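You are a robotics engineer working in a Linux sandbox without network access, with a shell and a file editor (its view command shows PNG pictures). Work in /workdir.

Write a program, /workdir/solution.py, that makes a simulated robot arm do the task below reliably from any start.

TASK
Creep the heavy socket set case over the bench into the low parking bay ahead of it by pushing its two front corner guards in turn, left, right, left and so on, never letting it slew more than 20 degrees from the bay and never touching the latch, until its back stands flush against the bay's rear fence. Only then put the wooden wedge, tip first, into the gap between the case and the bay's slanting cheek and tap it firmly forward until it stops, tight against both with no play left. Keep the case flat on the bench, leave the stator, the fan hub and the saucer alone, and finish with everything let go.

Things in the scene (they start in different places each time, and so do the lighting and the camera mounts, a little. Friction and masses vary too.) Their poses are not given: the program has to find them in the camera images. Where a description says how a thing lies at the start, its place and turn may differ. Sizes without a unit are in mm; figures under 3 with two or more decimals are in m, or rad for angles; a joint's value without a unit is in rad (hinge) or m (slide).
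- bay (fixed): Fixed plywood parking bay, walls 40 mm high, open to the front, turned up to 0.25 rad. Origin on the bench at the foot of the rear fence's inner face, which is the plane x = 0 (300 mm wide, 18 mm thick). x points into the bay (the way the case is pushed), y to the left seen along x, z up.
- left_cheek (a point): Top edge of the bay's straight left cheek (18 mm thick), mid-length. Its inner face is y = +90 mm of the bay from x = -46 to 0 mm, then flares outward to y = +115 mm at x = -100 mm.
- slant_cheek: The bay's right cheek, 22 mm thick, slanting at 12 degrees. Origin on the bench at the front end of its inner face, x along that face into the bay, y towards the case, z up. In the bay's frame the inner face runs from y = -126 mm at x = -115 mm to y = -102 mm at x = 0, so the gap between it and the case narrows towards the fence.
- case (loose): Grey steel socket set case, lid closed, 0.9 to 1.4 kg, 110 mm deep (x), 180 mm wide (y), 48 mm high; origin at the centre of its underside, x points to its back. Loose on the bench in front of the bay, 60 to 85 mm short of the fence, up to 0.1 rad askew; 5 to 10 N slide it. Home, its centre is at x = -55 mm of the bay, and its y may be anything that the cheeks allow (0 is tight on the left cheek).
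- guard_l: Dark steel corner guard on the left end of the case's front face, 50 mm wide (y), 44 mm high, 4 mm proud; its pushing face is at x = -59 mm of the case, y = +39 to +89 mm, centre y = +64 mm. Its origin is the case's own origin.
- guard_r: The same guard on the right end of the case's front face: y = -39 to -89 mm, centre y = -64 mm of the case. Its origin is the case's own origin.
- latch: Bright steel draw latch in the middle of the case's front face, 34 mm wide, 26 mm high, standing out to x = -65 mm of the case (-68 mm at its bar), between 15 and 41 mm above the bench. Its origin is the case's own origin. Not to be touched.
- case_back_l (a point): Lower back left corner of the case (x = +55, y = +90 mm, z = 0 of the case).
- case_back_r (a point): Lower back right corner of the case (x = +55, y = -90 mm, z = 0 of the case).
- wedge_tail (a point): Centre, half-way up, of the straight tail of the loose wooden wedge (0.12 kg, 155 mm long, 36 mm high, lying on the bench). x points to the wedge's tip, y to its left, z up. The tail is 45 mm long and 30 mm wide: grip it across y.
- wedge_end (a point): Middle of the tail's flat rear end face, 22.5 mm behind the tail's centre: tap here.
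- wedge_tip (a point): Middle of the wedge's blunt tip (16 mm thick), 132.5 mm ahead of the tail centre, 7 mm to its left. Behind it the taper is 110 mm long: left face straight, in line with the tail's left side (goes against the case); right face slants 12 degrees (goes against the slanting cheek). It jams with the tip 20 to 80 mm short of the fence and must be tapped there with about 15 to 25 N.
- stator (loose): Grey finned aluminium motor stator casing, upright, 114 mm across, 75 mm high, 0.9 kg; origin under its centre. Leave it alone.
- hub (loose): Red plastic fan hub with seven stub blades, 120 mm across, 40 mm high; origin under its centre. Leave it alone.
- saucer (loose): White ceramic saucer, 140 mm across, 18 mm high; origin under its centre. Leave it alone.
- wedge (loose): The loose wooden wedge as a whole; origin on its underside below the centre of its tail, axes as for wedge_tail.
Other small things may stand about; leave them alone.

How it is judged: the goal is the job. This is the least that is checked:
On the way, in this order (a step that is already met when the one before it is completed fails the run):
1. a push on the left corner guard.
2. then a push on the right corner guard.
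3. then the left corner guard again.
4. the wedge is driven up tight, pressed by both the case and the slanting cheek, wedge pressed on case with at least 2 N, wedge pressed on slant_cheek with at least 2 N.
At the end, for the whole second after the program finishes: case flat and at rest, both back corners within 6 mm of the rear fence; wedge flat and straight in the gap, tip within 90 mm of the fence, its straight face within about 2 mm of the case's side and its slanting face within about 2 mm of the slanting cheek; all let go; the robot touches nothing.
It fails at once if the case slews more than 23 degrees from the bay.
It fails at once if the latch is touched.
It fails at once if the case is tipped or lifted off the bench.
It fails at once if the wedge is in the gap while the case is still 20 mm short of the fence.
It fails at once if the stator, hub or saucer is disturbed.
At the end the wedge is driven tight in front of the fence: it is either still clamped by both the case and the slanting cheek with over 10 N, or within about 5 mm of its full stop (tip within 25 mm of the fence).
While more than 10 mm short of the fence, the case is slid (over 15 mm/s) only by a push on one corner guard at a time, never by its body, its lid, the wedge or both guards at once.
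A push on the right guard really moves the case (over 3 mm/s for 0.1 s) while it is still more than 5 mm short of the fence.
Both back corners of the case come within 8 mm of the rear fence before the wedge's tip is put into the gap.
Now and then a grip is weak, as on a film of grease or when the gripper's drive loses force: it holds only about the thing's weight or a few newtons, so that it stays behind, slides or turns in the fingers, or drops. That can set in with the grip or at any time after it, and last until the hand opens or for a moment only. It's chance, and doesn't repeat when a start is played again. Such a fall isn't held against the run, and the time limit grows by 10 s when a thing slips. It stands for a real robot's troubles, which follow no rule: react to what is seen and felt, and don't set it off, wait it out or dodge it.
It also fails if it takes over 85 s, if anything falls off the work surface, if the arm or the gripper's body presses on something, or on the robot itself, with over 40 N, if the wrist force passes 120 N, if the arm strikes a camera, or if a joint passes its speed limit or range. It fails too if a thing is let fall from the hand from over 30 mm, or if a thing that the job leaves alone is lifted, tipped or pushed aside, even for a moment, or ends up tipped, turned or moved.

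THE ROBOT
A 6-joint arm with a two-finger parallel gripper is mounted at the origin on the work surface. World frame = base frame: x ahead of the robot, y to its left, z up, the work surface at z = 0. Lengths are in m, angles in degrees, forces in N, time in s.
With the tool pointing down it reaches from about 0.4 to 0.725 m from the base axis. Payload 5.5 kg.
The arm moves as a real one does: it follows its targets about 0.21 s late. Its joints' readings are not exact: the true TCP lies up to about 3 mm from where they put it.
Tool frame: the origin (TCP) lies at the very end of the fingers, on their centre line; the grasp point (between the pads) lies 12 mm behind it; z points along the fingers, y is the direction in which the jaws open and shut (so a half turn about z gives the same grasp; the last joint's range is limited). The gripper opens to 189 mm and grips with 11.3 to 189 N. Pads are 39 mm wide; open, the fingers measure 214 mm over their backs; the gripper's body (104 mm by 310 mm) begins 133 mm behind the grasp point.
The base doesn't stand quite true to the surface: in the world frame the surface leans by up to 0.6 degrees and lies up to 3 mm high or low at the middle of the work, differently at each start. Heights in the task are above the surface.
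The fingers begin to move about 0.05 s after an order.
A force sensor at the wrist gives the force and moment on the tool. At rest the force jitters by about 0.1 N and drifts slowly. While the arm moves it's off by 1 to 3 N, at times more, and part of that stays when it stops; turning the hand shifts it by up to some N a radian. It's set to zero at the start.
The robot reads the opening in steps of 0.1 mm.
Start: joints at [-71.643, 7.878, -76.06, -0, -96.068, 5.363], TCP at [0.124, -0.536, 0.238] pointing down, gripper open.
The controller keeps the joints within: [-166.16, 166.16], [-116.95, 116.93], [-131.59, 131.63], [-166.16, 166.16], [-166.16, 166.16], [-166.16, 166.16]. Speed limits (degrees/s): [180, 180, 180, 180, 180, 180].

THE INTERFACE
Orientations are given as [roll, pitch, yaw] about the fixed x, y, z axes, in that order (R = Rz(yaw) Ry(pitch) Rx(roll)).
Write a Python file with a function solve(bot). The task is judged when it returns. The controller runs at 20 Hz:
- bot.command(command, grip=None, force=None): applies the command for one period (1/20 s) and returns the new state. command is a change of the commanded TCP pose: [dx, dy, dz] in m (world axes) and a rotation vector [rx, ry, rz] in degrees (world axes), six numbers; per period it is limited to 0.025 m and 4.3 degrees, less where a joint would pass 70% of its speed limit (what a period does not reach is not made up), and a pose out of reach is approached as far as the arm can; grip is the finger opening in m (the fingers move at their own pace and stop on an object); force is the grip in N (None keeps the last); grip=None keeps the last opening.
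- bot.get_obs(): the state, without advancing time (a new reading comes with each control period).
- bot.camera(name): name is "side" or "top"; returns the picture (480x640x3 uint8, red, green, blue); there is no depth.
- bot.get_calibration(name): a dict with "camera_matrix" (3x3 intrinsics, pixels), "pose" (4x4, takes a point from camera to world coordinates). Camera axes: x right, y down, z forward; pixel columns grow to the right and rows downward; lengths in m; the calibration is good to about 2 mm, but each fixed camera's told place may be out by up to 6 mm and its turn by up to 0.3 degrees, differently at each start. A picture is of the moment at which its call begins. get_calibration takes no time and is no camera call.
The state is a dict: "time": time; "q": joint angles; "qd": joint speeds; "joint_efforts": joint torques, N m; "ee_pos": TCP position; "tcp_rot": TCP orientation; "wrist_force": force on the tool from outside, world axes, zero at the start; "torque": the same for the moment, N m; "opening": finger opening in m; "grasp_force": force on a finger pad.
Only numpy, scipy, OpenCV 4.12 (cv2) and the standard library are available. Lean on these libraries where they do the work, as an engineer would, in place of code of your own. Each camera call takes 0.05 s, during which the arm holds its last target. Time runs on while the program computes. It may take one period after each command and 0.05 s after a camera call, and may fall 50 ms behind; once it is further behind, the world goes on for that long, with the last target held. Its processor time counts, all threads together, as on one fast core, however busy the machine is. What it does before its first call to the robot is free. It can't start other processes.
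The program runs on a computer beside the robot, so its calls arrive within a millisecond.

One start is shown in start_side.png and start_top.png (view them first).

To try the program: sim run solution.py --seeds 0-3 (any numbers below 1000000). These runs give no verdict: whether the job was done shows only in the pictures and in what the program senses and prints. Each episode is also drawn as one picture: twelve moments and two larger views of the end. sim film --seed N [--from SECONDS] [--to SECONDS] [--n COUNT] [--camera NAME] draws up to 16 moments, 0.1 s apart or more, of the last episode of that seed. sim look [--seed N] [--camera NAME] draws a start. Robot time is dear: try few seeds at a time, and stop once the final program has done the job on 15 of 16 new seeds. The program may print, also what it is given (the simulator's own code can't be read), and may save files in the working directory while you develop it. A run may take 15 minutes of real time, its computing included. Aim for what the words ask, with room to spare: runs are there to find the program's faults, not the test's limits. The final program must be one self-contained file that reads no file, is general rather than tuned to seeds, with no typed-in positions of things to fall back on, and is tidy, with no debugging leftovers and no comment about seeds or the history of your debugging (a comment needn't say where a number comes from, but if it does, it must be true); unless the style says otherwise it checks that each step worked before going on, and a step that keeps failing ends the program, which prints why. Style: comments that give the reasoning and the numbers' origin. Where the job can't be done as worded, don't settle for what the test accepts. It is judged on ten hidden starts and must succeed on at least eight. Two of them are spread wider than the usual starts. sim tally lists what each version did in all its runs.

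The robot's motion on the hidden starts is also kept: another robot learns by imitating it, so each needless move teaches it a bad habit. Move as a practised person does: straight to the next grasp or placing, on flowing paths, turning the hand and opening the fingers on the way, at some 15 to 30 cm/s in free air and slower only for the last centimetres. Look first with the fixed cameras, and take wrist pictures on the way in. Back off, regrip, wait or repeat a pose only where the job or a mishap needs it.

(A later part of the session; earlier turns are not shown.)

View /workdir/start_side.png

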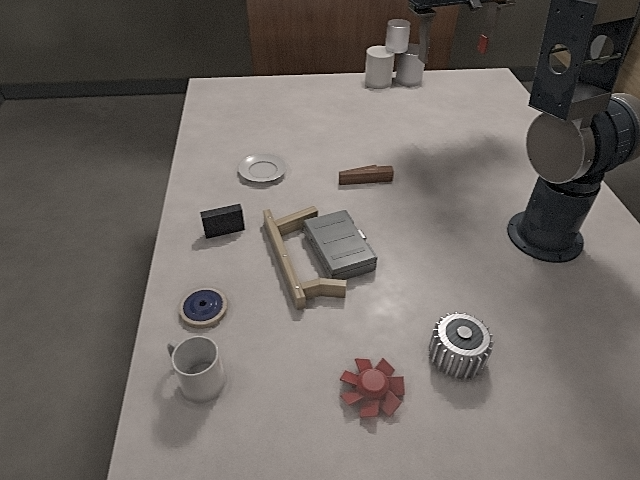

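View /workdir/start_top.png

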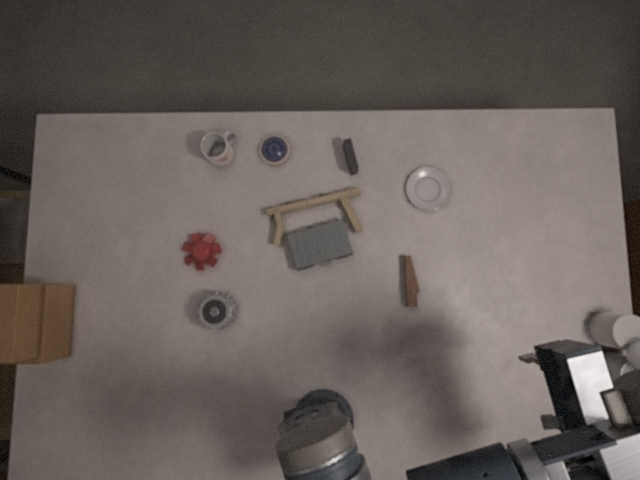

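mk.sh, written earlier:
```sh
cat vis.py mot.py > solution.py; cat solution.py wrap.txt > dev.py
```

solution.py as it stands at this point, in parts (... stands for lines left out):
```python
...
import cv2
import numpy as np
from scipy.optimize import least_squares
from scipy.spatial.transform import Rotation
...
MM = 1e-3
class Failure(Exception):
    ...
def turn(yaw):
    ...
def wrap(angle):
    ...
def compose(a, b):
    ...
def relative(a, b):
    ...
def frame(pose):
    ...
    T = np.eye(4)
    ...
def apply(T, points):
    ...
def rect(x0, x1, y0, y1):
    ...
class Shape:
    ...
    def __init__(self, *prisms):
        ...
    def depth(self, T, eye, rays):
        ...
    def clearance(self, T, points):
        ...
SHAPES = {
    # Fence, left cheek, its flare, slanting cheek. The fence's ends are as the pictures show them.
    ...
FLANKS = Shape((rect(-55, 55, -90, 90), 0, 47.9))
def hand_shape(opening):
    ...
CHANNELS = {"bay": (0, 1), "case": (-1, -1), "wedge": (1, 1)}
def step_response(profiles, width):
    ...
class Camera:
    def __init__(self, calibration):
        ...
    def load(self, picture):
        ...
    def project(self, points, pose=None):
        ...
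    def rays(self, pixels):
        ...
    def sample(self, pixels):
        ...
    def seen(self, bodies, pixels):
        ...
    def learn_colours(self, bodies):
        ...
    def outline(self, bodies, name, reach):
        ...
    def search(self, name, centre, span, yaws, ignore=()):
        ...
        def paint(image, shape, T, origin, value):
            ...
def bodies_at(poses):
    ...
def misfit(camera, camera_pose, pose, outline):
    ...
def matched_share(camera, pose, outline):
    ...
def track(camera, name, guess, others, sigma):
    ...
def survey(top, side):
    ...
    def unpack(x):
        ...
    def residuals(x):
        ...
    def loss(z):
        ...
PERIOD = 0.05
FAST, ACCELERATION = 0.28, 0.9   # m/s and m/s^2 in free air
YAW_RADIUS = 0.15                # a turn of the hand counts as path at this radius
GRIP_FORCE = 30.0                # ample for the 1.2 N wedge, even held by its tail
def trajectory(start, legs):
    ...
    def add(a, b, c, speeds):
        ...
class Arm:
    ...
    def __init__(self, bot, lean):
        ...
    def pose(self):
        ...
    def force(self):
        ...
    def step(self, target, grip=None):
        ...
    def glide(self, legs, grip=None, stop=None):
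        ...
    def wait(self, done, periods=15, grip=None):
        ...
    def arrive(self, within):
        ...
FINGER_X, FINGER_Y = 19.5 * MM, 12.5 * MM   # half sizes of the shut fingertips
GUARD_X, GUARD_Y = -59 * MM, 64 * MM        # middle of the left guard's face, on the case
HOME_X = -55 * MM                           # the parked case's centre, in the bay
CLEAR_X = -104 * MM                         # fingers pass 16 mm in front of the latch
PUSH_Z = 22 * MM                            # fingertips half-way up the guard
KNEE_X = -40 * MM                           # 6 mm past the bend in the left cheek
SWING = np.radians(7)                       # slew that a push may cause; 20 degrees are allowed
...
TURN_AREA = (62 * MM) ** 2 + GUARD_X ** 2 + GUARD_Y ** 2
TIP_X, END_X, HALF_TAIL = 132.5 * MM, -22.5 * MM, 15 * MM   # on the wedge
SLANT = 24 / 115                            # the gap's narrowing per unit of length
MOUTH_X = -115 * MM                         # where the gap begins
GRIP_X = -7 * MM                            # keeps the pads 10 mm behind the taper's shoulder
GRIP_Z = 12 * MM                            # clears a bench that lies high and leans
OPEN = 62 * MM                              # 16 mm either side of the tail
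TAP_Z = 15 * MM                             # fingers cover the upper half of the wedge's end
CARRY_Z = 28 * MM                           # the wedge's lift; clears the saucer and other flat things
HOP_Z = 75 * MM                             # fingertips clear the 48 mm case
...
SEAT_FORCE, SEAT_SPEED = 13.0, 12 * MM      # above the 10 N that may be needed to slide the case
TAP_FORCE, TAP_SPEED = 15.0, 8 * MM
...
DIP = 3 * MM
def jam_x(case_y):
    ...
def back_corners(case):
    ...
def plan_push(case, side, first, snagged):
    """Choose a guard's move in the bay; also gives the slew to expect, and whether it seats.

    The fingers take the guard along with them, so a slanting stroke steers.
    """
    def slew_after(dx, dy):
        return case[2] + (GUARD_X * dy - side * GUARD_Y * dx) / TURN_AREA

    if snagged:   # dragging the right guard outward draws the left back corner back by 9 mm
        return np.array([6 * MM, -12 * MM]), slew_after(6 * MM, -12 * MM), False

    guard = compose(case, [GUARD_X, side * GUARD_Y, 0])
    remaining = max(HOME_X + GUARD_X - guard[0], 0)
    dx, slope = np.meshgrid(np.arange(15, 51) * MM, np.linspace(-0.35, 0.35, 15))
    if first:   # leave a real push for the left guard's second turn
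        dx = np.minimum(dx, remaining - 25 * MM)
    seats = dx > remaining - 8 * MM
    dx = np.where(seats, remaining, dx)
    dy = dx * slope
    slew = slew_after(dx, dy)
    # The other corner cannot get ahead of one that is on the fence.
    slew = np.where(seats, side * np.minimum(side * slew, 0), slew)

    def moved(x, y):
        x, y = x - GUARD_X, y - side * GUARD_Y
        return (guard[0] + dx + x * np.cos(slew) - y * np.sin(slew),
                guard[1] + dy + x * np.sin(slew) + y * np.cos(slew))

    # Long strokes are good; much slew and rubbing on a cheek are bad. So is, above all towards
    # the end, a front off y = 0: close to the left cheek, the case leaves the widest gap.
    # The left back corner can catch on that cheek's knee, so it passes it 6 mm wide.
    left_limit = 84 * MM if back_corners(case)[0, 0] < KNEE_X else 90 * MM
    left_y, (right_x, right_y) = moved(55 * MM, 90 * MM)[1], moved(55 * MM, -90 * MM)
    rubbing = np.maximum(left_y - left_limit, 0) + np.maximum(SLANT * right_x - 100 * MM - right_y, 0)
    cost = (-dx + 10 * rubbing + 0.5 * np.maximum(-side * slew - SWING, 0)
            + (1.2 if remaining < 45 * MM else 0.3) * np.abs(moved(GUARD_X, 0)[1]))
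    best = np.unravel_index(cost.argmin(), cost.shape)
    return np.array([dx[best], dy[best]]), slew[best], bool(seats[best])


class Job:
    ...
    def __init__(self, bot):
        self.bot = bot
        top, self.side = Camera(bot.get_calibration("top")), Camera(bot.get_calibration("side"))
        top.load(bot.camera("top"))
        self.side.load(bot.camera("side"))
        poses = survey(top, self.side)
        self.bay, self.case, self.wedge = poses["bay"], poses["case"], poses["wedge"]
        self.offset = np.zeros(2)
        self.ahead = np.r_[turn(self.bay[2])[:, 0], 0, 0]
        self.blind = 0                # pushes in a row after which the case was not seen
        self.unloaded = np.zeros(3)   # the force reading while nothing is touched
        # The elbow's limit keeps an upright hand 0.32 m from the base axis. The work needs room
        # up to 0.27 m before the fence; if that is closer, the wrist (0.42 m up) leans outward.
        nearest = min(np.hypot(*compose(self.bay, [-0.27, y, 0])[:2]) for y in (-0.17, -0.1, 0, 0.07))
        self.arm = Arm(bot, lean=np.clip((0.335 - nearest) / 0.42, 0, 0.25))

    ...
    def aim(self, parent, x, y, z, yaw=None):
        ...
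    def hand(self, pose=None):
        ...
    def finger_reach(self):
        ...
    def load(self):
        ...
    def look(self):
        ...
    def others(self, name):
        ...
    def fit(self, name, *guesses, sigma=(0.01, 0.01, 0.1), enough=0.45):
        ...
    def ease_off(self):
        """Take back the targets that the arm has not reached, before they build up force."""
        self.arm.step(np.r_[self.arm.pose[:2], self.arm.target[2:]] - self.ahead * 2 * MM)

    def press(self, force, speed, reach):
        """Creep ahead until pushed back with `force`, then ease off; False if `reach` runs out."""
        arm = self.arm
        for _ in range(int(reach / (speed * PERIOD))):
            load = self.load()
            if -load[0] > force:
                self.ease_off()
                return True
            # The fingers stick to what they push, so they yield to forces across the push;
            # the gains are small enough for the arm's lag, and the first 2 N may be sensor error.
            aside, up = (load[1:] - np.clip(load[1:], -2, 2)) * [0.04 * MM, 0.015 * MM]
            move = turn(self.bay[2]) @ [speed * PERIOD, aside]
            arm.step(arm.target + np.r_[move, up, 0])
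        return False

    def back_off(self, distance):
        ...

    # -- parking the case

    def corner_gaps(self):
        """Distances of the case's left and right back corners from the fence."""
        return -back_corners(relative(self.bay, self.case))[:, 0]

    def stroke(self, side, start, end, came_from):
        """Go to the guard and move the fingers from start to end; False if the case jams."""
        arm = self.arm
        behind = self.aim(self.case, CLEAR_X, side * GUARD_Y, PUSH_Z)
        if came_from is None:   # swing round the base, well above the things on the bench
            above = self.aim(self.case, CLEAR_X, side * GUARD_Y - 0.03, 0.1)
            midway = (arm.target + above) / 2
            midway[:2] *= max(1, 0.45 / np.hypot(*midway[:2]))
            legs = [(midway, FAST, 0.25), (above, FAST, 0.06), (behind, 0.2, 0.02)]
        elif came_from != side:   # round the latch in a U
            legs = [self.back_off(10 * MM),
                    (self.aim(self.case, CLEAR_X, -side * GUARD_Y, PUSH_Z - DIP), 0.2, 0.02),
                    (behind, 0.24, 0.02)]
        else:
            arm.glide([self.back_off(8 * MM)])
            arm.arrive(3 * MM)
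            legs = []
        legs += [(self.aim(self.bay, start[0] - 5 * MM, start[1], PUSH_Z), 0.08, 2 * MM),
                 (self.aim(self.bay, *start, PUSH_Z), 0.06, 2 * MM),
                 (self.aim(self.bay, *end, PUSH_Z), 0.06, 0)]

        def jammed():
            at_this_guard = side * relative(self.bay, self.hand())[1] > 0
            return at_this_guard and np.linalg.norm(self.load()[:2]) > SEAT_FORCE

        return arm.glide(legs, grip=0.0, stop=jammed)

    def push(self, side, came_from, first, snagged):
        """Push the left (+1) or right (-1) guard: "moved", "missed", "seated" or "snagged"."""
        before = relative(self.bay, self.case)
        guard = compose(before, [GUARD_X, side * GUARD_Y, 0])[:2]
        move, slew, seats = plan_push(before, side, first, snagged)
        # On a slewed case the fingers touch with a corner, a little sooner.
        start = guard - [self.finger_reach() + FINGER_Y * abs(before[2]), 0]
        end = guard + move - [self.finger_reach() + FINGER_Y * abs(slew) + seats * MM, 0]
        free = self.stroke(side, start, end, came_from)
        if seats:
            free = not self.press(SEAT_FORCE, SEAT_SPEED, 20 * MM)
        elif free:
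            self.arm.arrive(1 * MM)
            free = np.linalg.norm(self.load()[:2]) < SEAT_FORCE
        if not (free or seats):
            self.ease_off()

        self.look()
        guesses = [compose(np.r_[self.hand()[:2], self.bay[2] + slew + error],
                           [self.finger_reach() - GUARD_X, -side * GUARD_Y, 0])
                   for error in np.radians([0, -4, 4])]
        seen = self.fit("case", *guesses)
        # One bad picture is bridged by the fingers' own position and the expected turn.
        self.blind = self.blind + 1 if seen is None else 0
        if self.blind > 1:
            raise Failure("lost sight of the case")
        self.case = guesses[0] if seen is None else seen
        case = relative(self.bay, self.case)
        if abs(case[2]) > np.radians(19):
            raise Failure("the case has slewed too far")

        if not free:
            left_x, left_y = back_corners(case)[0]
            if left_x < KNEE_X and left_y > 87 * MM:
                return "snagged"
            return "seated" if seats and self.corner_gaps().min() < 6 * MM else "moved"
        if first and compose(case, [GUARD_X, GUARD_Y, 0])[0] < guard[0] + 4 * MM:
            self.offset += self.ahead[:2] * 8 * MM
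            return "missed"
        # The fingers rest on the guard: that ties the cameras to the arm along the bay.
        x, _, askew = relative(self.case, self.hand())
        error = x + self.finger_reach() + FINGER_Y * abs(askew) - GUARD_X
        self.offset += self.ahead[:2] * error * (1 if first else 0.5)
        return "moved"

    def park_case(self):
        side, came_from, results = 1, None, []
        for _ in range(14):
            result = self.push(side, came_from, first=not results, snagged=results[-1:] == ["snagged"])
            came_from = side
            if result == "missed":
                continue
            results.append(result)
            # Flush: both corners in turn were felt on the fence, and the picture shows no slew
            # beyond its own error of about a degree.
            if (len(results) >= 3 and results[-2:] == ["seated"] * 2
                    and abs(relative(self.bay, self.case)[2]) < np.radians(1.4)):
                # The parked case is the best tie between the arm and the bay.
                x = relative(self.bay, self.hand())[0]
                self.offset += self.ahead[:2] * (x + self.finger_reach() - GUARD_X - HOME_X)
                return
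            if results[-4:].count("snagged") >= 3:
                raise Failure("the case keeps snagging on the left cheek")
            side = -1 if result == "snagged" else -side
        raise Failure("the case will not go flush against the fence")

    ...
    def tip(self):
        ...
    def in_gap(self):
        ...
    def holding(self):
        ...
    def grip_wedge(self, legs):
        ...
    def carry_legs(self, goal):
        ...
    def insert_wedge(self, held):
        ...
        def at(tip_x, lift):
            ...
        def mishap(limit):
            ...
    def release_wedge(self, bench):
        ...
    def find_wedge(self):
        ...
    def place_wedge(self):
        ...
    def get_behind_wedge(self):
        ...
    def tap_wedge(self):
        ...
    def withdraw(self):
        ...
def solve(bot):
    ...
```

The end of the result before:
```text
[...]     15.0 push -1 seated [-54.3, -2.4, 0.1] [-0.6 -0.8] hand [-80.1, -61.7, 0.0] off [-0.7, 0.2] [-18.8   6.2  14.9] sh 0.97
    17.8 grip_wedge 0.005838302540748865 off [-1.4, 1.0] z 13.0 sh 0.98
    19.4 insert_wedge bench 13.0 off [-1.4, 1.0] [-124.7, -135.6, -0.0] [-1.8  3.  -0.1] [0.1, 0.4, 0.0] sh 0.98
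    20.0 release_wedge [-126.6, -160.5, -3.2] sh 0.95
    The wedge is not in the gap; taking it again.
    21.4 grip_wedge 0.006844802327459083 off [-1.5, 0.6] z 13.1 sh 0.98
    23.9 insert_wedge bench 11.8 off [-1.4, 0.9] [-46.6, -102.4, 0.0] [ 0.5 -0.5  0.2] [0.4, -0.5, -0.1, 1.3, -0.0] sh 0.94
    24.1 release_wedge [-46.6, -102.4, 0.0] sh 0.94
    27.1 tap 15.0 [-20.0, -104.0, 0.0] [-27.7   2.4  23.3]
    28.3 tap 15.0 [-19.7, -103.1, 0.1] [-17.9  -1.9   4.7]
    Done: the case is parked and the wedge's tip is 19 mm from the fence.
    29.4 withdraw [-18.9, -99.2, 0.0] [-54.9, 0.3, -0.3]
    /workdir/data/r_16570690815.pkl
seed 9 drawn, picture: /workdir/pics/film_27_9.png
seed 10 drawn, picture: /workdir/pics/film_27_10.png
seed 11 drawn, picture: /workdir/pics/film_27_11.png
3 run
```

```bash
cd /workdir; cat > fault2.txt <<'E'

_init = Job.__init__; _M = dict(snag=False, n=0)
def _i(s, bot):
    _init(s, bot)
    if s.bay[1] > 0.1: _M["snag"] = True
    else: s.offset -= s.ahead[:2] * 0.016
Job.__init__ = _i
_p2 = plan_push
def plan_push(case, side, first, snagged):
    _M["n"] += 1
    if _M["snag"] and _M["n"] <= 2:
        m = np.array([[.015, .0045], [.050, -.002]])[_M["n"] - 1]
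        return m, case[2] + (GUARD_X * m[1] - side * GUARD_Y * m[0]) / TURN_AREA, False
    return _p2(case, side, first, snagged)
E
cat dev.py fault2.txt > devf.py; sim run devf.py --seeds 4-5
```

```text
seed 4: ran (31.36 s, 0.11 s of it while the program computed)
  peaks (forces smoothed over 0.04 s; joint_speed as a share of its limit): {'wrist_N': 31.79, 'joint_speed': 0.22}
  printed:
    0.2 __init__ [651.1, -20.3, -11.9] [-125.0, -10.5, -3.8] [-119.6, -285.7, 8.6] lean 0.0
         plan [15.0, -5.2] -7.1 False
    4.3 push 1 missed [-127.0, -10.3, -3.5] [66.6 77.6] hand [-71.2, 58.3, 3.5] off [-7.8, 1.7] [ 0.6 -0.4 -0. ] sh 0.96
         plan [15.0, -4.5] -7.0 False
    5.9 push 1 moved [-123.2, -12.3, -5.0] [60.6 76.2] hand [-79.6, 58.3, 5.0] off [0.7, -0.1] [-1.1  0.6 -1.6] sh 0.98
         plan [23.0, -8.0] 4.8 False
    8.0 push -1 moved [-110.0, -10.5, 3.0] [59.7 50.4] hand [-79.2, -64.7, -3.0] off [0.6, -0.1] [-0.9 -0.3 -1.5] sh 0.94
         plan [25.0, 6.2] -6.9 False
    10.1 push 1 moved [-95.6, -14.0, -4.9] [33.1 48.6] hand [-79.2, 63.5, 4.9] off [1.0, -0.2] [-0.7  0.4 -1.9] sh 0.94
         plan [32.0, -3.2] 6.3 False
    12.4 push -1 moved [-74.0, -8.6, 4.8] [26.7 11.7] hand [-80.2, -60.7, -4.8] off [0.4, -0.1] [-0.8 -0.8 -1.4] sh 0.88
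         plan [16.0, 5.6] -2.0 False
    14.4 push 1 moved [-66.6, -7.9, -0.6] [10.6 12.6] hand [-77.8, 63.0, 0.6] off [1.2, -0.2] [-1.1  0.5 -1.4] sh 0.84
         plan [12.3, 1.8] 2.8 True
    16.3 push -1 seated [-57.8, -5.5, 0.2] [3.1 2.4] hand [-79.5, -63.9, -0.1] off [1.2, -0.2] [-21.8   4.8  17.1] sh 0.98
         plan [3.0, 1.1] -1.1 True
    18.0 push 1 seated [-56.6, -6.1, -0.0] [1.5 1.7] hand [-79.4, 65.8, 0.2] off [1.2, -0.2] [-20.4  10.4  13.8] sh 1.00
    21.0 grip_wedge 0.007198824705647259 off [-1.2, 1.9] z 13.0 sh 0.99
    24.3 insert_wedge bench 12.7 off [-1.1, 2.4] [-60.6, -105.3, -0.0] [ 0.1 -2.9 -0. ] [-0.8, -0.3, -0.1, 0.4, 0.0] sh 1.00
    24.4 release_wedge [-60.6, -105.3, -0.0] sh 1.00
    27.7 tap 15.0 [-20.3, -105.3, 0.0] [-25.7  10.4  21.9]
    28.9 tap 15.0 [-20.1, -104.8, 0.1] [-18.1   0.1   3.4]
    Done: the case is parked and the wedge's tip is 20 mm from the fence.
    30.0 withdraw [-19.7, -100.3, 0.1] [-55.8, -0.1, -0.3]
    /workdir/data/r_16616993240.pkl
seed 5: ran (29.1 s, 0.1 s of it while the program computed)
  peaks (forces smoothed over 0.04 s; joint_speed as a share of its limit): {'wrist_N': 57.03, 'joint_speed': 0.21}
  printed:
    0.2 __init__ [655.1, 161.8, -6.1] [-138.3, -10.4, -4.9] [-166.0, -415.4, 23.3] lean 0.0
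    4.8 push 1 moved [-131.4, -11.8, -11.3] [59.9 95.1] hand [-81.0, 60.3, 11.3] off [-0.1, 0.0] [-1.6 -0.3 -2.2] sh 0.80
    7.5 push -1 snagged [-98.0, -1.0, 4.1] [49.6 36.7] hand [-80.2, -61.4, -4.1] off [-0.1, 0.0] [-18.6 -19.3  12.9] sh 0.78
         plan [6.0, -12.0] 9.6 False
    9.0 push -1 moved [-95.5, -2.8, 6.3] [50.7 30.9] hand [-80.5, -69.6, -6.3] off [-0.7, 0.1] [-1.3  0.1 -0.6] sh 0.78
         plan [35.0, 7.0] -7.0 False
    10.6 push 1 snagged [-94.0, -3.5, 7.9] [51.9 27.1] hand [-79.7, 70.3, -7.8] off [-0.7, 0.1] [-36.2  -3.7  31.6] sh 0.66
         plan [6.0, -12.0] 13.4 False
    12.4 push -1 moved [-92.1, -4.5, 9.6] [52.8 22.8] hand [-80.9, -69.5, -9.6] off [-1.0, 0.1] [-1.4  0.   0. ] sh 0.81
         plan [38.0, 13.3] -6.6 False
    14.0 push 1 snagged [-89.1, -4.9, 10.0] [50.7 19.3] hand [-80.9, 69.7, -9.9] off [-1.0, 0.1] [-43.8  -3.9  35. ] sh 0.73
         plan [6.0, -12.0] 15.5 False
    15.8 push -1 moved [-87.5, -6.6, 11.8] [52.  15.3] hand [-81.4, -67.9, -11.8] off [-1.3, 0.1] [-1.2 -0.1 -0.5] sh 0.90
         plan [35.0, 12.2] -3.1 False
    17.4 push 1 snagged [-85.7, -6.5, 12.0] [50.6 13.2] hand [-81.1, 69.8, -11.9] off [-1.3, 0.1] [-33.4  -7.2  29.1] sh 0.74
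         plan [6.0, -12.0] 17.5 False
    19.2 push -1 moved [-84.3, -7.4, 13.5] [51.8  9.8] hand [-81.7, -68.0, -13.5] off [-1.6, 0.2] [-1.5  0.  -0.2] sh 0.78
         plan [33.0, 11.5] -0.5 False
    20.9 push 1 snagged [-82.8, -7.4, 14.0] [51.1  7.7] hand [-80.7, 70.9, -13.8] off [-1.6, 0.2] [-41.7  -6.9  34.6] sh 0.45
         plan [6.0, -12.0] 19.4 False
    22.7 push -1 moved [-81.7, -8.3, 15.2] [52.1  5.1] hand [-81.8, -68.2, -15.1] off [-1.6, 0.2] [-1.6  0.2 -0.1] sh 0.51
         plan [31.0, 10.8] 2.0 False
    24.3 push 1 snagged [-79.8, -8.1, 15.2] [50.2  3.1] hand [-81.7, 70.2, -15.1] off [-1.6, 0.2] [-45.   -9.5  38.4] sh 0.72
         plan [6.0, -12.0] 20.7 False
    26.1 push -1 moved [-78.7, -9.3, 16.6] [51.8  0.3] hand [-82.2, -67.1, -16.6] off [-1.7, 0.2] [-1.8  0.1 -0.1] sh 0.68
         plan [29.0, 10.1] 4.3 False
    27.8 push 1 snagged [-77.2, -9.1, 16.9] [50.7 -1.5] hand [-81.6, 71.5, -16.8] off [-1.7, 0.2] [-33.4 -10.3  29.8] sh 0.66
    Stopped: the case will not go flush against the fence.
    /workdir/data/r_16617003736.pkl
seed 4 drawn, picture: /workdir/pics/film_29_4.png
seed 5 drawn, picture: /workdir/pics/film_29_5.png
2 run
```

```bash
cd /workdir; python3 - <<'E'
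m=open('mot.py').read()
def rep(a,b):
    global m
    assert m.count(a)==1,a
    m=m.replace(a,b)
def between(a,b,new):
    global m
    i=m.index(a);j=m.index(b,i);m=m[:i]+new+m[j:]
between("def plan_push","    guard = compose(case, [GUARD_X, side * GUARD_Y, 0])\n    remaining",'''def slew_after(case, side, dx, dy):
    """The case's turn in the bay once its left (+1) or right (-1) guard is moved by (dx, dy)."""
    return case[2] + (GUARD_X * dy - side * GUARD_Y * dx) / TURN_AREA


def plan_push(case, side, first):
    """Choose a guard's move in the bay; also gives the slew to expect, and whether it seats.

    The fingers take the guard along with them, so a slanting stroke steers the case.
    """
''')
rep("slew = slew_after(dx, dy)","slew = slew_after(case, side, dx, dy)")
rep("def push(self, side, came_from, first, snagged):","def push(self, side, first=False, move=None):")
rep('''        move, slew, seats = plan_push(before, side, first, snagged)
''','''        if move is None:
            move, slew, seats = plan_push(before, side, first)
        else:
            slew, seats = slew_after(before, side, *move), False
''')
rep("self.stroke(side, start, end, came_from)","self.stroke(side, start, end)")
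rep("def stroke(self, side, start, end, came_from):","def stroke(self, side, start, end):")
rep("        arm = self.arm\n        behind = self.aim(self.case","        arm = self.arm\n        came_from, self.last_side = self.last_side, side\n        behind = self.aim(self.case")
rep("        self.blind = 0  ","        self.last_side = None         # the guard that was pushed last\n        self.blind = 0   ")
between("    def park_case","            # Flush: both",'''    def free_corner(self):
        """Get the left back corner off the cheek's knee.

        Dragging the right guard outward draws that corner back by some 7 mm; a push on the
        left guard at 45 degrees then carries it past on the right with hardly any turn.
        """
        for side, move in ((-1, [12, -12]), (1, [14, -14])):
            if self.push(side, move=np.array(move) * MM) == "snagged":
                raise Failure("the case is caught on the knee of the left cheek")

    def park_case(self):
        side, results = 1, []
        for _ in range(14):
            result = self.push(side, first=not results)
            if result == "missed":
                continue
            results.append(result)
''')
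between('            if results[-4:]','        raise Failure("the case will not go','''            side = -side
            if result == "snagged":
                self.free_corner()
                side = 1
''')
open('mot.py','w').write(m)
f=open('fault2.txt').read().replace(", first, snagged)",", first)");open('fault2.txt','w').write(f)
E
sh mk.sh; cat dev.py fault2.txt > devf.py; sim run devf.py --seeds 5-5
```

```text
seed 5: ran (12.02 s, 0.12 s of it while the program computed)
  peaks (forces smoothed over 0.04 s; joint_speed as a share of its limit): {'wrist_N': 31.62, 'joint_speed': 0.21}
  printed:
    0.2 __init__ [655.1, 161.8, -6.1] [-138.3, -10.4, -4.9] [-166.0, -415.4, 23.3] lean 0.0
    4.8 push 1 moved [-131.5, -11.8, -11.4] [59.8 95.3] hand [-81.0, 60.2, 11.4] off [-0.2, 0.0] [-1.7 -0.1 -2.1] sh 0.75
    7.6 push -1 snagged [-98.3, -0.9, 3.9] [49.6 37.3] hand [-80.1, -62.0, -3.9] off [-0.2, 0.0] [-18.7 -20.2  12.1] sh 0.76
    9.0 push -1 moved [-93.1, -4.0, 9.2] [53.2 24.4] hand [-81.2, -64.1, -9.2] off [-0.8, 0.1] [-1.7  0.1 -0.6] sh 0.79
    10.7 push 1 snagged [-86.4, -7.2, 11.8] [50.9 14.1] hand [-81.3, 67.9, -11.7] off [-0.8, 0.1] [-21.4  -1.7  15.5] sh 0.74
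    Stopped: the case is caught on the knee of the left cheek.
    /workdir/data/r_16683151543.pkl
seed 5 drawn, picture: /workdir/pics/film_30_5.png
1 run
```

```bash
cd /workdir; python3 - <<'E'
m=open('mot.py').read()
def rep(a,b):
    global m
    assert m.count(a)==1,a
    m=m.replace(a,b)
def between(a,b,new):
    global m
    i=m.index(a);j=m.index(b,i);m=m[:i]+new+m[j:]
between("def slew_after","def plan_push","")
rep("slew = slew_after(case, side, dx, dy)","slew = case[2] + (GUARD_X * dy - side * GUARD_Y * dx) / TURN_AREA")
rep("def push(self, side, first=False, move=None):","def push(self, side, first):")
between("        if move is None:","        # On a slewed","        move, slew, seats = plan_push(before, side, first)\n")
rep('"moved", "missed", "seated" or "snagged"."""','the result is "moved", "missed" or "seated"."""')
rep('''                return "snagged"
''','''                # Pushing on would only pivot the case about that corner.
                raise Failure("the case is caught on the knee of the left cheek")
''')
between("    def free_corner","    def park_case","")
rep('''            if result == "snagged":
                self.free_corner()
                side = 1
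''','')
rep("so it passes it 6 mm wide.","so it passes it 7 mm wide.");rep("left_limit = 84","left_limit = 83")
rep("self.arm.step(np.r_[self.arm.pose[:2], self.arm.target[2:]] - self.ahead * 2 * MM)","self.arm.step(self.back_off(2 * MM)[0])")
open('mot.py','w').write(m)
E
sh mk.sh; cat solution.py; awk 'length>110' solution.py; sim run dev.py --seeds 100-101 | grep -v plan
```

```text
"""Creep the socket set case into its bay by its corner guards, then wedge it tight.

Both fixed cameras find bay, case and wedge before the arm moves. After that the arm hides
the work from above, so the side camera checks each step and the wrist force ends the pushes
and taps. Sizes of things come from the task's description unless a comment says otherwise.
"""
import cv2
import numpy as np
from scipy.optimize import least_squares
from scipy.spatial.transform import Rotation

cv2.setNumThreads(1)
MM = 1e-3


class Failure(Exception):
    """A step that could not be completed; the message says why."""


# ---------------------------------------------------------------- geometry
# A planar pose is (x, y, yaw) in m and rad; a frame is a 4x4 matrix.

def turn(yaw):
    c, s = np.cos(yaw), np.sin(yaw)
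    return np.array([[c, -s], [s, c]])


def wrap(angle):
    return (angle + np.pi) % (2 * np.pi) - np.pi


def compose(a, b):
    """Pose b, given in the frame of pose a, in a's parent frame."""
    return np.r_[a[:2] + turn(a[2]) @ np.asarray(b[:2]), a[2] + b[2]]


def relative(a, b):
    """Pose b in the frame of pose a."""
    return np.r_[turn(-a[2]) @ (np.asarray(b[:2]) - a[:2]), wrap(b[2] - a[2])]


def frame(pose):
    """Frame of (x, y, yaw), or of (x, y, yaw, z, pitch) for a thing off the bench."""
    z, pitch = pose[3:] if len(pose) == 5 else (0.0, 0.0)
    T = np.eye(4)
    T[:3, :3] = cv2.Rodrigues(np.array([0, 0, pose[2]], float))[0] @ \
        cv2.Rodrigues(np.array([0, pitch, 0], float))[0]
    T[:3, 3] = pose[0], pose[1], z
    return T


def apply(T, points):
    return points @ T[:3, :3].T + T[:3, 3]


def rect(x0, x1, y0, y1):
    return [(x0, y0), (x1, y0), (x1, y1), (x0, y1)]


class Shape:
    """Upright four-sided prisms, each (anticlockwise outline, bottom, top) in mm."""

    def __init__(self, *prisms):
        self.corners, planes, points, tangents = [], [], [], []
        for outline, z0, z1 in prisms:
            outline = np.array(outline, float)
            low, high = (np.c_[outline, np.full(4, z)] * MM for z in (z0, z1))
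            self.corners.append(np.r_[low, high])
            side = np.roll(low, -1, 0) - low
            normal = np.cross(side, [0, 0, 1]) / np.linalg.norm(side, axis=1)[:, None]
            planes.append(np.r_[np.c_[normal, -(normal * low).sum(1)],
                                [[0, 0, 1, -z1 * MM], [0, 0, -1, z0 * MM]]])
            for a, b in zip(np.r_[low, high, low], np.r_[low + side, high + side, high]):
                length = np.linalg.norm(b - a)
                n = max(1, int(length / (8 * MM)))   # one outline sample per 8 mm
                points.append(a + np.outer((np.arange(n) + 0.5) / n, b - a))
                tangents.append(np.tile((b - a) / length, (n, 1)))
        self.planes = np.array(planes)
        self.points, self.tangents = np.vstack(points), np.vstack(tangents)

    def depth(self, T, eye, rays):
        """Where each ray from the eye enters the shape at frame T (inf if it misses)."""
        normals = self.planes[..., :3] @ T[:3, :3].T
        height = (normals @ (eye - T[:3, 3]) + self.planes[..., 3])[..., None]
        slope = normals @ rays.T + 1e-12
        t = -height / slope
        enter = np.where(slope < 0, t, 0).max(1)
        leave = np.where(slope > 0, t, np.inf).min(1)
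        return np.where(enter < leave, enter, np.inf).min(0)

    def clearance(self, T, points):
        """Least distance of the points from the shape's upright faces (negative inside)."""
        walls = self.planes[:, :4]
        local = apply(np.linalg.inv(T), points)
        return (walls[..., :3] @ local.T + walls[..., 3:]).max(1).min()


SHAPES = {
    # Fence, left cheek, its flare, slanting cheek. The fence's ends are as the pictures show them.
    "bay": Shape((rect(0, 18, -170, 130), 0, 40),
                 (rect(-46, 0, 90, 108), 0, 40),
                 ([(-100, 115), (-46, 90), (-38.4, 106.3), (-92.4, 131.3)], 0, 40),
                 ([(-110.5, -147.5), (4.5, -123.5), (0, -102), (-115, -126)], 0, 40)),
    "case": Shape((rect(-55, 55, -90, 90), 47.9, 48)),
    "wedge": Shape((rect(-22.5, 22.5, -15, 15), 0, 36),
                   ([(22.5, -24.4), (132.5, -1), (132.5, 15), (22.5, 15)], 0, 36)),
}
# Only the lid has a colour of its own: the case's steel flanks mirror the bench.
FLANKS = Shape((rect(-55, 55, -90, 90), 0, 47.9))


def hand_shape(opening):
    """Fingers, body and wrist about the TCP, with room to spare: what the hand may hide."""
    half = opening / MM / 2
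    return Shape((rect(-23, 23, -half - 22, half + 22), -5, 150),
                 (rect(-38, 38, -163, 163), 140, 300),
                 (rect(-70, 70, -90, 90), 300, 600))


# ------------------------------------------------------------------ vision

# Weights of R-G and G-B that bring out each thing: yellowish, bluish grey and brown.
CHANNELS = {"bay": (0, 1), "case": (-1, -1), "wedge": (1, 1)}


def step_response(profiles, width):
    """Height of the step at each place of profiles sampled every half pixel."""
    t = np.arange(-3.5, 3.6, 0.5)
    kernel = t * np.exp(-0.5 * (t / width) ** 2)
    return cv2.filter2D(profiles.astype(float), -1, kernel[None] / kernel[t > 0].sum())


class Camera:
    def __init__(self, calibration):
        self.K = np.array(calibration["camera_matrix"], float)
        self.pose = np.array(calibration["pose"], float)
        self.image = None
        self.colours = {}

    def load(self, picture):
        """Keep R-G, G-B and brightness, scaled so that the bench is (0, 0, 1).

        The bench fills most of the picture's middle. Balanced on it, a shadow has no colour.
        """
        white = np.median(picture[120:400:8, 160:520:8].reshape(-1, 3), 0)
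        mix = np.array([[1, -1, 0], [0, 1, -1], [0.3, 0.59, 0.11]]) / white
        self.image = cv2.transform(picture.astype(np.float32), mix)
        self.image[..., :2] = cv2.GaussianBlur(self.image, (0, 0), 0.8)[..., :2]

    def project(self, points, pose=None):
        pose = self.pose if pose is None else pose
        p = (points - pose[:3, 3]) @ pose[:3, :3] @ self.K.T
        return p[..., :2] / p[..., 2:]

    def rays(self, pixels):
        return np.c_[pixels, np.ones(len(pixels))] @ np.linalg.inv(self.K).T @ self.pose[:3, :3].T

    def sample(self, pixels):
        return cv2.remap(self.image, pixels.astype(np.float32), None, cv2.INTER_LINEAR,
                         borderMode=cv2.BORDER_REPLICATE)

    def seen(self, bodies, pixels):
        """Name and depth of the nearest body behind each pixel."""
        eye, rays = self.pose[:3, 3], self.rays(pixels)
        depths = np.array([shape.depth(T, eye, rays) for _, shape, T in bodies]
                          + [np.full(len(rays), 10.0)])
        names = np.array([name for name, _, _ in bodies] + ["bench"])
        return names[depths.argmin(0)], depths.min(0)

    def learn_colours(self, bodies):
        """Median colour of each thing, and of the bench about them, in this light."""
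        outline = self.project(np.vstack([apply(T, shape.points) for _, shape, T in bodies]))
        (u0, v0), (u1, v1) = outline.min(0), outline.max(0)
        pixels = np.mgrid[u0:u1:3, v0:v1:3].reshape(2, -1).T
        names, _ = self.seen(bodies, pixels)
        values = self.sample(pixels[None])[0, :, :2]
        self.colours = {name: np.median(values[names == name], 0)
                        for name in set(names) - {"unknown"}}

    def outline(self, bodies, name, reach):
        """Look for a body's outline within `reach` pixels of where the model puts it.

        Returns the body's points, the outline's normals in the picture, the measured
        positions along these normals, and a weight for each (0 where no edge shows).
        """
        shape, T = next((s, T) for n, s, T in bodies if n == name)
        world = apply(T, shape.points)
        pixel = self.project(world)
        along = self.project(world + MM * shape.tangents @ T[:3, :3].T) - pixel
        along /= np.linalg.norm(along, axis=1)[:, None]
        normal = along[:, ::-1] * [1, -1]

        # Usable points are unhidden, with this body on one side and one known thing on the other.
        probes = pixel + np.array([-5, -2.5, -0.2, 0.2, 2.5, 5])[:, None, None] * normal
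        names, depth = (a.reshape(6, -1) for a in self.seen(bodies, probes.reshape(-1, 2)))
        own_depth = (world - self.pose[:3, 3]) @ self.pose[:3, 2]
        keep = ((names[1] == names[2]) & (names[3] == names[4])
                & ((names[2] == name) != (names[3] == name))
                & np.isin(names[1:5], list(self.colours)).all(0)
                & (depth[2:4].min(0) > own_depth - 5 * MM))
        guard, trust = np.zeros(len(keep), bool), np.ones(len(keep))
        if name == "case":
            x, y = shape.points[:, :2].T / MM
            guard = (x < -54) & (np.abs(np.abs(y) - 64) < 23)
            # Wood just beyond the lid's pale back or left edge is easily taken for that edge.
            trust[(names == "bay").any(0) & (y > -89)] = 0.3
        points, pixel, along, normal, guard, trust = (
            a[keep] for a in (shape.points, pixel, along, normal, guard, trust))
        if not keep.any():
            return points, normal, np.zeros(0), np.zeros(0)
        names = names[2:4, keep]

        # The edge is where the colour steps best from the one thing's to the other's.
        first, second = (np.array([self.colours[n] for n in row]) for row in names)
        step = second - first
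        contrast = np.linalg.norm(step, axis=1) + 1e-6
        offsets = np.arange(-reach - 4, reach + 4.1, 0.5)
        line = pixel[:, None] + offsets[:, None] * normal[:, None]
        profile = np.mean([self.sample(line + k * along[:, None]) for k in (-1.5, 0, 1.5)], 0)
        share = np.einsum("nok,nk->no", profile[..., :2] - first[:, None], step) / contrast[:, None] ** 2
        evidence = step_response(np.clip(share, -0.6, 1.6), 1.5)   # a third, stronger colour must not win
        # Colour says which edge is meant; brightness, which is sharper, says exactly where it is.
        # Along the guards brightness does both, for they are much darker than the lid.
        brighter = step_response(np.log(profile[..., 2] + 0.1), 0.8)
        evidence[guard] = (brighter * np.where(names[0] == name, -4, 4)[:, None])[guard]
        response = (evidence * (0.1 + np.minimum(np.abs(brighter), 0.1) + 0.3 * np.abs(brighter)))[:, 7:-7]
        rows, best = np.arange(len(response)), 1 + response[:, 1:-1].argmax(1)
        before, peak, after = (response[rows, best + k] for k in (-1, 0, 1))
        shift = offsets[best + 7] + 0.25 * (after - before) / np.maximum(2 * peak - before - after, 1e-6)
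        good = (evidence[rows, best + 7] > 0.25) & (peak >= before) & (peak >= after)
        weight = good * trust * np.where(guard, 1.2, np.minimum(contrast / 0.08, 1))
        return points, normal, (pixel * normal).sum(1) + shift * good, weight

    def search(self, name, centre, span, yaws, ignore=()):
        """Coarse pose of a thing on the bench by template matching; also the score, up to 1.

        The picture is laid flat on the bench, `span` either way about `centre`, and the bodies
        in `ignore` are painted out.
        """
        cell, eye = 4 * MM, self.pose[:3, 3]

        def paint(image, shape, T, origin, value):
            for corners in shape.corners:
                p = apply(T, corners) - eye
                flat = (eye[:2] - p[:, :2] * eye[2] / p[:, 2:] - origin) / cell
                cv2.fillConvexPoly(image, cv2.convexHull(np.int32(flat[:, ::-1] * 16)), value, shift=4)

        radius = np.linalg.norm(SHAPES[name].points[:, :2], axis=1).max() + 0.04
        half, n = int(radius / cell), np.int32(np.array(span) / cell)
        origin = centre - (n + half) * cell
        grid = np.indices(2 * (n + half) + 1).transpose(1, 2, 0) * cell + origin
        flat = self.sample(self.project(np.dstack([grid, np.zeros(grid.shape[:2])])))
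        flat = flat[..., :2] @ np.float32(CHANNELS[name]) / (flat[..., 2] + 0.1)
        # Clipped, so that one strongly coloured thing (the red hub) cannot outweigh the shape.
        flat = np.clip(cv2.GaussianBlur(flat - np.median(flat), (0, 0), 0.8), -0.03, 0.3)
        for _, shape, T in ignore:
            hidden = np.zeros(flat.shape, np.uint8)
            paint(hidden, shape, T, origin, 1)
            flat[cv2.dilate(hidden, np.ones((3, 3))) > 0] = 0
        flat[::2, ::2] += 0.02   # a normalised match is undefined on a perfectly even patch
        best = (-1.0, None)
        for yaw in yaws:
            mask = np.zeros((2 * half + 1,) * 2, np.uint8)
            paint(mask, SHAPES[name], frame([*centre, yaw]), centre - half * cell, 1)
            x, y, w, h = cv2.boundingRect(cv2.dilate(mask, np.ones((9, 9))))
            template = cv2.GaussianBlur(np.float32(mask[y:y + h, x:x + w]), (0, 0), 0.8)
            scores = cv2.matchTemplate(flat[y:y + h + 2 * n[0], x:x + w + 2 * n[1]], template,
                                       cv2.TM_CCOEFF_NORMED)
            _, score, _, (j, i) = cv2.minMaxLoc(scores)
            if score > best[0]:
                best = (score, np.r_[centre + ([i, j] - n) * cell, yaw])
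        return best[1], best[0]


def bodies_at(poses):
    """(name, shape, frame) of each thing; the name says which colour to expect."""
    bodies = [(name, SHAPES[name], frame(pose)) for name, pose in poses.items()]
    if "case" in poses:
        bodies.append(("bench", FLANKS, frame(poses["case"])))
    return bodies


def misfit(camera, camera_pose, pose, outline):
    """Weighted distances in pixels between a model's outline and the measured one."""
    points, normal, measured, weight = outline
    pixel = camera.project(apply(frame(pose), points), camera_pose)
    return weight * ((pixel * normal).sum(1) - measured)


def matched_share(camera, pose, outline):
    """Share of the visible outline that lies within 1.5 pixels of a measured edge."""
    weight = outline[3]
    close = np.abs(misfit(camera, camera.pose, pose, outline)) < 1.5 * weight
    return close.sum() / max(len(weight), 15)


def track(camera, name, guess, others, sigma):
    """Refine one thing's pose from one camera; `sigma` says how far the guess is trusted.

    Returns the pose and the share of its visible outline that was really found.
    """
    guess, sigma, change = np.array(guess, float), np.array(sigma), np.zeros(len(guess))
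    for reach in (6, 4, 2):
        found = camera.outline(bodies_at({name: guess + change * sigma}) + others, name, reach)
        change = least_squares(
            lambda x: np.r_[x, misfit(camera, camera.pose, guess + x * sigma, found)],
            change, loss="soft_l1", f_scale=0.5, max_nfev=6).x
    pose = guess + change * sigma
    return pose, matched_share(camera, pose, found)


def survey(top, side):
    """Poses of bay, case and wedge from both cameras, whose own poses are corrected too."""
    # The search area covers the arm's reach in front of the base.
< truncated lines 315-691 >
... 87 * MM:
                # Pushing on would only pivot the case about that corner.
                raise Failure("the case is caught on the knee of the left cheek")
            return "seated" if seats and self.corner_gaps().min() < 6 * MM else "moved"
        if first and compose(case, [GUARD_X, GUARD_Y, 0])[0] < guard[0] + 4 * MM:
            self.offset += self.ahead[:2] * 8 * MM
            return "missed"
        # The fingers rest on the guard: that ties the cameras to the arm along the bay.
        x, _, askew = relative(self.case, self.hand())
        error = x + self.finger_reach() + FINGER_Y * abs(askew) - GUARD_X
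        self.offset += self.ahead[:2] * error * (1 if first else 0.5)
        return "moved"

    def park_case(self):
        side, results = 1, []
        for _ in range(14):
            result = self.push(side, first=not results)
            if result == "missed":
                continue
            results.append(result)
            # Flush: both corners in turn were felt on the fence, and the picture shows no slew
            # beyond its own error of about a degree.
            if (len(results) >= 3 and results[-2:] == ["seated"] * 2
                    and abs(relative(self.bay, self.case)[2]) < np.radians(1.4)):
                # The parked case is the best tie between the arm and the bay.
                x = relative(self.bay, self.hand())[0]
                self.offset += self.ahead[:2] * (x + self.finger_reach() - GUARD_X - HOME_X)
                return
            side = -side
        raise Failure("the case will not go flush against the fence")

    # -- putting the wedge in

    def tip(self):
        """Pose of the wedge's tip in the bay."""
        return compose(relative(self.bay, self.wedge), [TIP_X, 7 * MM, 0])

    def in_gap(self):
        x, y, yaw = self.tip()
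        return x > MOUTH_X + 15 * MM and -0.126 < y < -0.09 and abs(yaw) < np.radians(13)

    def holding(self):
        return abs(self.arm.state["opening"] - 2 * HALF_TAIL) < 4 * MM

    def grip_wedge(self, legs):
        """Take the wedge by its tail, after `legs`; returns how far ahead of the hand it sits."""
        arm = self.arm
        yaw = self.bay[2] + wrap(self.wedge[2] - self.bay[2])
        if abs(yaw) > np.radians(120):
            raise Failure("the wedge points at the robot; the wrist cannot turn it round")
        here = legs[-1][0] if legs else arm.target
        grasp = self.aim(self.wedge, GRIP_X, 0, GRIP_Z, yaw)
        if here[2] < HOP_Z - 5 * MM:
            legs = legs + [(np.r_[here[:2], HOP_Z, here[3]], 0.22, 0.025)]
        arm.glide(legs + [(np.r_[grasp[:2], HOP_Z + 0.01, yaw], FAST, 0.03), (grasp, 0.13, 0)],
                  grip=lambda: OPEN if arm.pose[2] > 52 * MM else None)
        arm.arrive(4 * MM)
        arm.wait(lambda: arm.state["grasp_force"] > GRIP_FORCE / 2, 7, grip=0.0)
        if not self.holding():
            return None
        self.look()
        wedge = self.fit("wedge", compose(self.hand(), [-GRIP_X, 0, 0]))
        if wedge is None:
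            return None
        # The jaws have centred the wedge: that ties the cameras to the arm across it.
        self.wedge = wedge
        case = self.fit("case", self.case)   # seen best now, with the hand away from it
        if case is not None:
            self.case = case
        x, y, _ = relative(self.hand(), wedge)
        self.offset -= turn(yaw)[:, 1] * y
        return x

    def carry_legs(self, goal):
        """Way to the gap's mouth: low and round the cheek's end if that is free, else over it."""
        start = self.arm.target
        for z in (goal[2], goal[2] + 30 * MM):   # the second clears the case
            legs = [(np.r_[start[:2], z, start[3]], 0.15, 14 * MM)]
            if relative(self.hand(goal), self.hand(start))[1] < -0.08:
                legs.append((self.aim(self.hand(goal), 0, -0.06, z), 0.25, 0.04))
            if z > goal[2]:
                legs.append((np.r_[goal[:2], z, goal[3]], 0.15, 10 * MM))
            legs.append((goal, 0.15, 0))
            held = relative(self.hand(start), self.wedge)
            swept = np.vstack([apply(frame(compose(self.hand(target), held)), SHAPES["wedge"].points[::3])
                               for target in trajectory(start, legs)[::2]])
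            if min(SHAPES["bay"].clearance(frame(self.bay), swept),
                   FLANKS.clearance(frame(self.case), swept)) > 5 * MM:
                break
        return legs

    def insert_wedge(self, held):
        """Carry the wedge into the gap, stopping at any mishap. Returns the height to let go at."""
        arm = self.arm
        bench = arm.pose[2]   # the hand's height with the wedge on the bench
        case_y = relative(self.bay, self.case)[1]

        def at(tip_x, lift):
            """Hand target with the tip in the middle of the gap."""
            play = SLANT * (jam_x(case_y) - max(tip_x, MOUTH_X))
            return self.aim(self.bay, tip_x - TIP_X - held, case_y - 90 * MM - HALF_TAIL - play / 2,
                            bench + lift)

        def mishap(limit):
            if self.holding():
                self.wedge = compose(self.hand(), [held, 0, 0])
            return not self.holding() or np.linalg.norm(self.load()) > limit

        self.unloaded = arm.force * [1, 1, 0]
        if not arm.glide(self.carry_legs(at(MOUTH_X - 15 * MM, CARRY_Z)), stop=lambda: mishap(12)):
            return bench
        arm.arrive(5 * MM)

        # A last look shows whether the wedge has slid or drooped, and how high it is.
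        self.look()
        guess = np.r_[compose(self.hand(), [held, 0, 0]), arm.pose[2] - bench, 0]
        seen = self.fit("wedge", guess, sigma=(0.01, 0.003, 0.02, 0.005, 0.05))
        if seen is None:
            return bench
        self.wedge = seen[:3]
        held, aside, askew = relative(self.hand(), self.wedge)
        if held > 25 * MM or max(abs(askew), abs(seen[4])) > np.radians(5) or mishap(12):
            return bench
        self.offset -= turn(self.bay[2])[:, 1] * aside
        bench = arm.pose[2] - seen[3]

        # In on a downward slope, so that the hand is high while it is far back, where other
        # things may lie. Stop with 3 mm of play, so that the stiff hand does not shove the case.
        self.unloaded = arm.force
        last = max(jam_x(case_y) - 14 * MM, MOUTH_X + 25 * MM)
        legs = [(at(MOUTH_X + 5 * MM, CARRY_Z - 3 * MM), 0.08, 8 * MM),
                (at(last - 8 * MM, 6 * MM), 0.08, 5 * MM), (at(last, 2 * MM), 0.05, 0)]
        if arm.glide(legs, stop=lambda: mishap(7)):
            arm.arrive(3 * MM)
            mishap(7)
        return bench

    def release_wedge(self, bench):
        """Let the wedge go close above the bench; unless that is in the gap, see where it lies."""
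        arm = self.arm
        if self.holding() and arm.pose[2] > bench + 7 * MM:
            self.unloaded = arm.force
            arm.glide([(np.r_[arm.target[:2], bench + 3 * MM, arm.target[3]], 0.04, 0)],
                      stop=lambda: self.load()[2] > 6)
        placed = self.holding() and self.in_gap()
        if self.holding():
            arm.wait(lambda: arm.state["opening"] > 40 * MM, grip=50 * MM)
        if not placed:
            self.find_wedge()

    def find_wedge(self):
        """After a mishap: lift the hand for a clear view, and search where the wedge was last."""
        arm = self.arm
        for z in (HOP_Z, 2 * HOP_Z):
            arm.glide([(np.r_[arm.target[:2], z, arm.target[3]], 0.2, 0)],
                      grip=lambda: OPEN if arm.pose[2] > 40 * MM else None)
            arm.arrive(5 * MM)
            self.look()
            yaws = self.wedge[2] + np.radians(np.arange(-90, 91, 6))
            rough, _ = self.side.search("wedge", self.wedge[:2], (0.15, 0.15), yaws, self.others("wedge"))
            wedge = self.fit("wedge", self.wedge, rough, enough=0.6)
            if wedge is not None:
                self.wedge = wedge
                return
        raise Failure("the wedge got away and is not to be seen lying flat on the bench")

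    def place_wedge(self):
        legs = [self.back_off(10 * MM), (self.arm.pose - self.ahead * 0.025, 0.2, 10 * MM)]
        for _ in range(5):
            held = self.grip_wedge(legs)
            self.release_wedge(GRIP_Z if held is None else self.insert_wedge(held))
            if self.in_gap():
                return
            print("The wedge is not in the gap; taking it again.")
            legs = []
        raise Failure("the wedge could not be carried into the gap")

    # -- tapping it tight

    def get_behind_wedge(self):
        """Slide the open fingers off the tail and shut them behind its end."""
        arm = self.arm
        for margin in (8 * MM, 22 * MM):
            behind = self.aim(self.wedge, END_X - self.finger_reach() - margin, 0, TAP_Z)
            legs = [(behind, 0.15, 0)]
            if arm.pose[2] > 40 * MM:
                legs.insert(0, (np.r_[behind[:2], arm.target[2], behind[3]], FAST, 0.02))
            arm.glide(legs)
            arm.arrive(6 * MM)
            if arm.wait(lambda: arm.state["opening"] < 22 * MM, 8, grip=0.0):
                return
            arm.wait(lambda: arm.state["opening"] > 40 * MM, grip=50 * MM)   # caught the tail
        raise Failure("the fingers cannot get behind the wedge")

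    def tap_wedge(self):
        arm = self.arm
        self.get_behind_wedge()
        self.unloaded = arm.force
        hand_to_tip = self.finger_reach() - END_X + TIP_X

        # Up to its full stop the wedge slides along the cheek, at most shoving the case over.
        tip_x = max(jam_x(0) - 5 * MM, self.tip()[0])
        tail_y = SLANT * (tip_x - jam_x(0)) - 90 * MM - HALF_TAIL
        arm.glide([(self.aim(self.bay, tip_x - hand_to_tip, tail_y, TAP_Z), 0.03, 0)],
                  stop=lambda: -self.load()[0] > TAP_FORCE - 2)

        force, last = TAP_FORCE, -np.inf
        for _ in range(10):
            if not self.press(force, TAP_SPEED, 60 * MM):
                raise Failure("the wedge offers no resistance to the tap")
            contact = np.r_[arm.pose[:2], TAP_Z, arm.target[3]]
            tip_x = relative(self.bay, self.hand())[0] + hand_to_tip
            if tip_x < last + 1 * MM:   # this tap has not moved it
                # Short of the full stop, the case may still give sideways to a firmer tap.
                if tip_x > jam_x(0) - 4 * MM or force > TAP_FORCE:
                    return
                force += 7
            last = tip_x
            arm.glide([self.back_off(9 * MM)])
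            arm.wait(lambda: -self.load()[0] < 4, 5)
            arm.glide([(contact + self.ahead * MM, 0.04, 0)])
        raise Failure("the wedge does not come to a stop")

    def withdraw(self):
        """Leave the wedge's end, and check the result with the hand out of the way."""
        arm = self.arm
        guess = compose(self.hand(), [self.finger_reach() - END_X, 0, 0])
        away = arm.pose - self.ahead * 0.025 + [0, 0, HOP_Z, 0]
        arm.glide([self.back_off(15 * MM), (away, 0.2, 0)])
        arm.arrive(3 * MM)
        self.look()
        self.wedge = self.fit("wedge", guess, sigma=(0.01, 0.003, 0.02))
        if self.wedge is None or not self.in_gap() or self.tip()[0] < -85 * MM:
            raise Failure("the wedge is not seen to be home in the gap")
        self.case = self.fit("case", self.case)
        if self.case is None or self.corner_gaps().max() > 6 * MM:
            raise Failure("the case is not seen to be still flush against the fence")
        print(f"Done: the case is parked and the wedge's tip is {-self.tip()[0] / MM:.0f} mm from the fence.")


def solve(bot):
    try:
        job = Job(bot)
        job.park_case()
        job.place_wedge()
        job.tap_wedge()
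        job.withdraw()
    except Failure as reason:
        print(f"Stopped: {reason}.")
seed 100: ran (28.8 s, 0.2 s of it while the program computed)
  peaks (forces smoothed over 0.04 s; joint_speed as a share of its limit): {'wrist_N': 36.19, 'joint_speed': 0.23}
  printed:
    0.3 __init__ [655.6, -34.2, -13.0] [-115.0, -8.6, 5.0] [-248.1, -393.5, 6.4] lean 0.0
    4.5 push 1 moved [-96.8, -13.4, -7.2] [30.9 53.5] hand [-80.1, 60.1, 7.2] off [-1.5, 0.4] [-0.9  1.1 -2.1] sh 0.96
    6.8 push -1 moved [-74.2, -8.9, 5.6] [28.2 10.6] hand [-80.0, -60.5, -5.6] off [-1.8, 0.4] [-1.6 -0.  -2.1] sh 1.00
    8.8 push 1 moved [-58.7, -9.6, 1.2] [5.6 1.8] hand [-80.7, 66.3, -1.2] off [-3.8, 0.9] [-1.7  1.2 -2.4] sh 0.87
    10.8 push -1 seated [-57.4, -6.5, 1.7] [ 5.1 -0.3] hand [-78.1, -66.1, -1.6] off [-3.8, 0.9] [-19.4   4.6  13.4] sh 0.98
    12.8 push 1 seated [-54.9, -8.9, 0.3] [ 0.5 -0.6] hand [-76.9, 66.8, -0.3] off [-3.8, 0.9] [-17.5   3.1  14. ] sh 0.97
    16.2 grip_wedge 0.00732094925456174 off [-1.6, 9.1] z 13.0 sh 0.96
    18.8 insert_wedge bench 12.9 off [-1.5, 9.1] [-113.6, -110.6, 0.1] [-28.    0.6   7.1] [0.7, -0.2, 0.1, 0.1, 0.7] sh 1.00
    20.1 release_wedge [-94.8, -108.2, -0.4] sh 0.97
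    25.1 tap 15.0 [-19.5, -105.6, 0.0] [-26.8   3.2  23.1]
    26.4 tap 15.0 [-19.6, -105.3, -0.0] [-19.5  -4.   13.3]
    Done: the case is parked and the wedge's tip is 19 mm from the fence.
    27.4 withdraw [-19.3, -98.4, 0.2] [-54.6, 1.0, -0.3]
    /workdir/data/r_16729476466.pkl
seed 101: ran (27.79 s, 0.14 s of it while the program computed)
  peaks (forces smoothed over 0.04 s; joint_speed as a share of its limit): {'wrist_N': 23.27, 'joint_speed': 0.2}
  printed:
    0.2 __init__ [681.8, 26.2, 2.7] [-133.2, -7.0, -1.5] [-207.6, -344.6, 7.4] lean 0.0
    4.5 push 1 moved [-114.6, -17.2, -5.3] [51.5 68.2] hand [-79.7, 61.9, 5.3] off [-1.0, -0.0] [-2.3  0.6 -2.4] sh 0.85
    6.7 push -1 moved [-94.6, -13.5, 4.4] [46.6 33. ] hand [-80.3, -63.5, -4.4] off [-1.9, -0.1] [-2.  -0.8 -1.7] sh 0.66
    8.7 push 1 moved [-85.9, -14.6, -0.3] [30.5 31.4] hand [-78.0, 65.5, 0.3] off [-1.4, -0.1] [-2.2 -0.6 -2.1] sh 0.83
    10.8 push -1 moved [-66.3, -5.3, 3.8] [17.4  5.4] hand [-81.7, -62.5, -3.8] off [-3.7, -0.2] [-2.3 -2.4 -1.6] sh 0.78
    12.9 push 1 seated [-58.5, -6.8, -2.7] [-0.7  7.8] hand [-79.5, 62.3, 2.7] off [-3.7, -0.2] [-18.6  -2.1  12.2] sh 0.86
    14.8 push -1 seated [-55.2, -4.6, -0.9] [-1.2  1.7] hand [-77.5, -63.3, 0.9] off [-3.7, -0.2] [-18.5  -0.4  14.1] sh 0.92
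    17.6 grip_wedge 0.005568825635764916 off [-4.6, 3.4] z 13.1 sh 0.89
    20.9 insert_wedge bench 13.2 off [-4.6, 3.6] [-52.2, -103.6, -0.0] [ 0.1 -1.9 -0.5] [-0.6, -0.2, -0.1, -0.1, 0.1] sh 1.00
    21.0 release_wedge [-52.2, -103.6, -0.0] sh 1.00
    24.2 tap 15.0 [-19.5, -105.6, -0.0] [-17.2  -1.2  11.9]
    25.3 tap 15.0 [-19.5, -105.6, 0.0] [-18.5   3.6  11. ]
    Done: the case is parked and the wedge's tip is 20 mm from the fence.
    26.4 withdraw [-19.8, -98.6, -0.3] [-55.2, -0.7, -0.5]
    /workdir/data/r_16729445352.pkl
seed 100 drawn, picture: /workdir/pics/film_32_100.png
seed 101 drawn, picture: /workdir/pics/film_32_101.png
2 run
```

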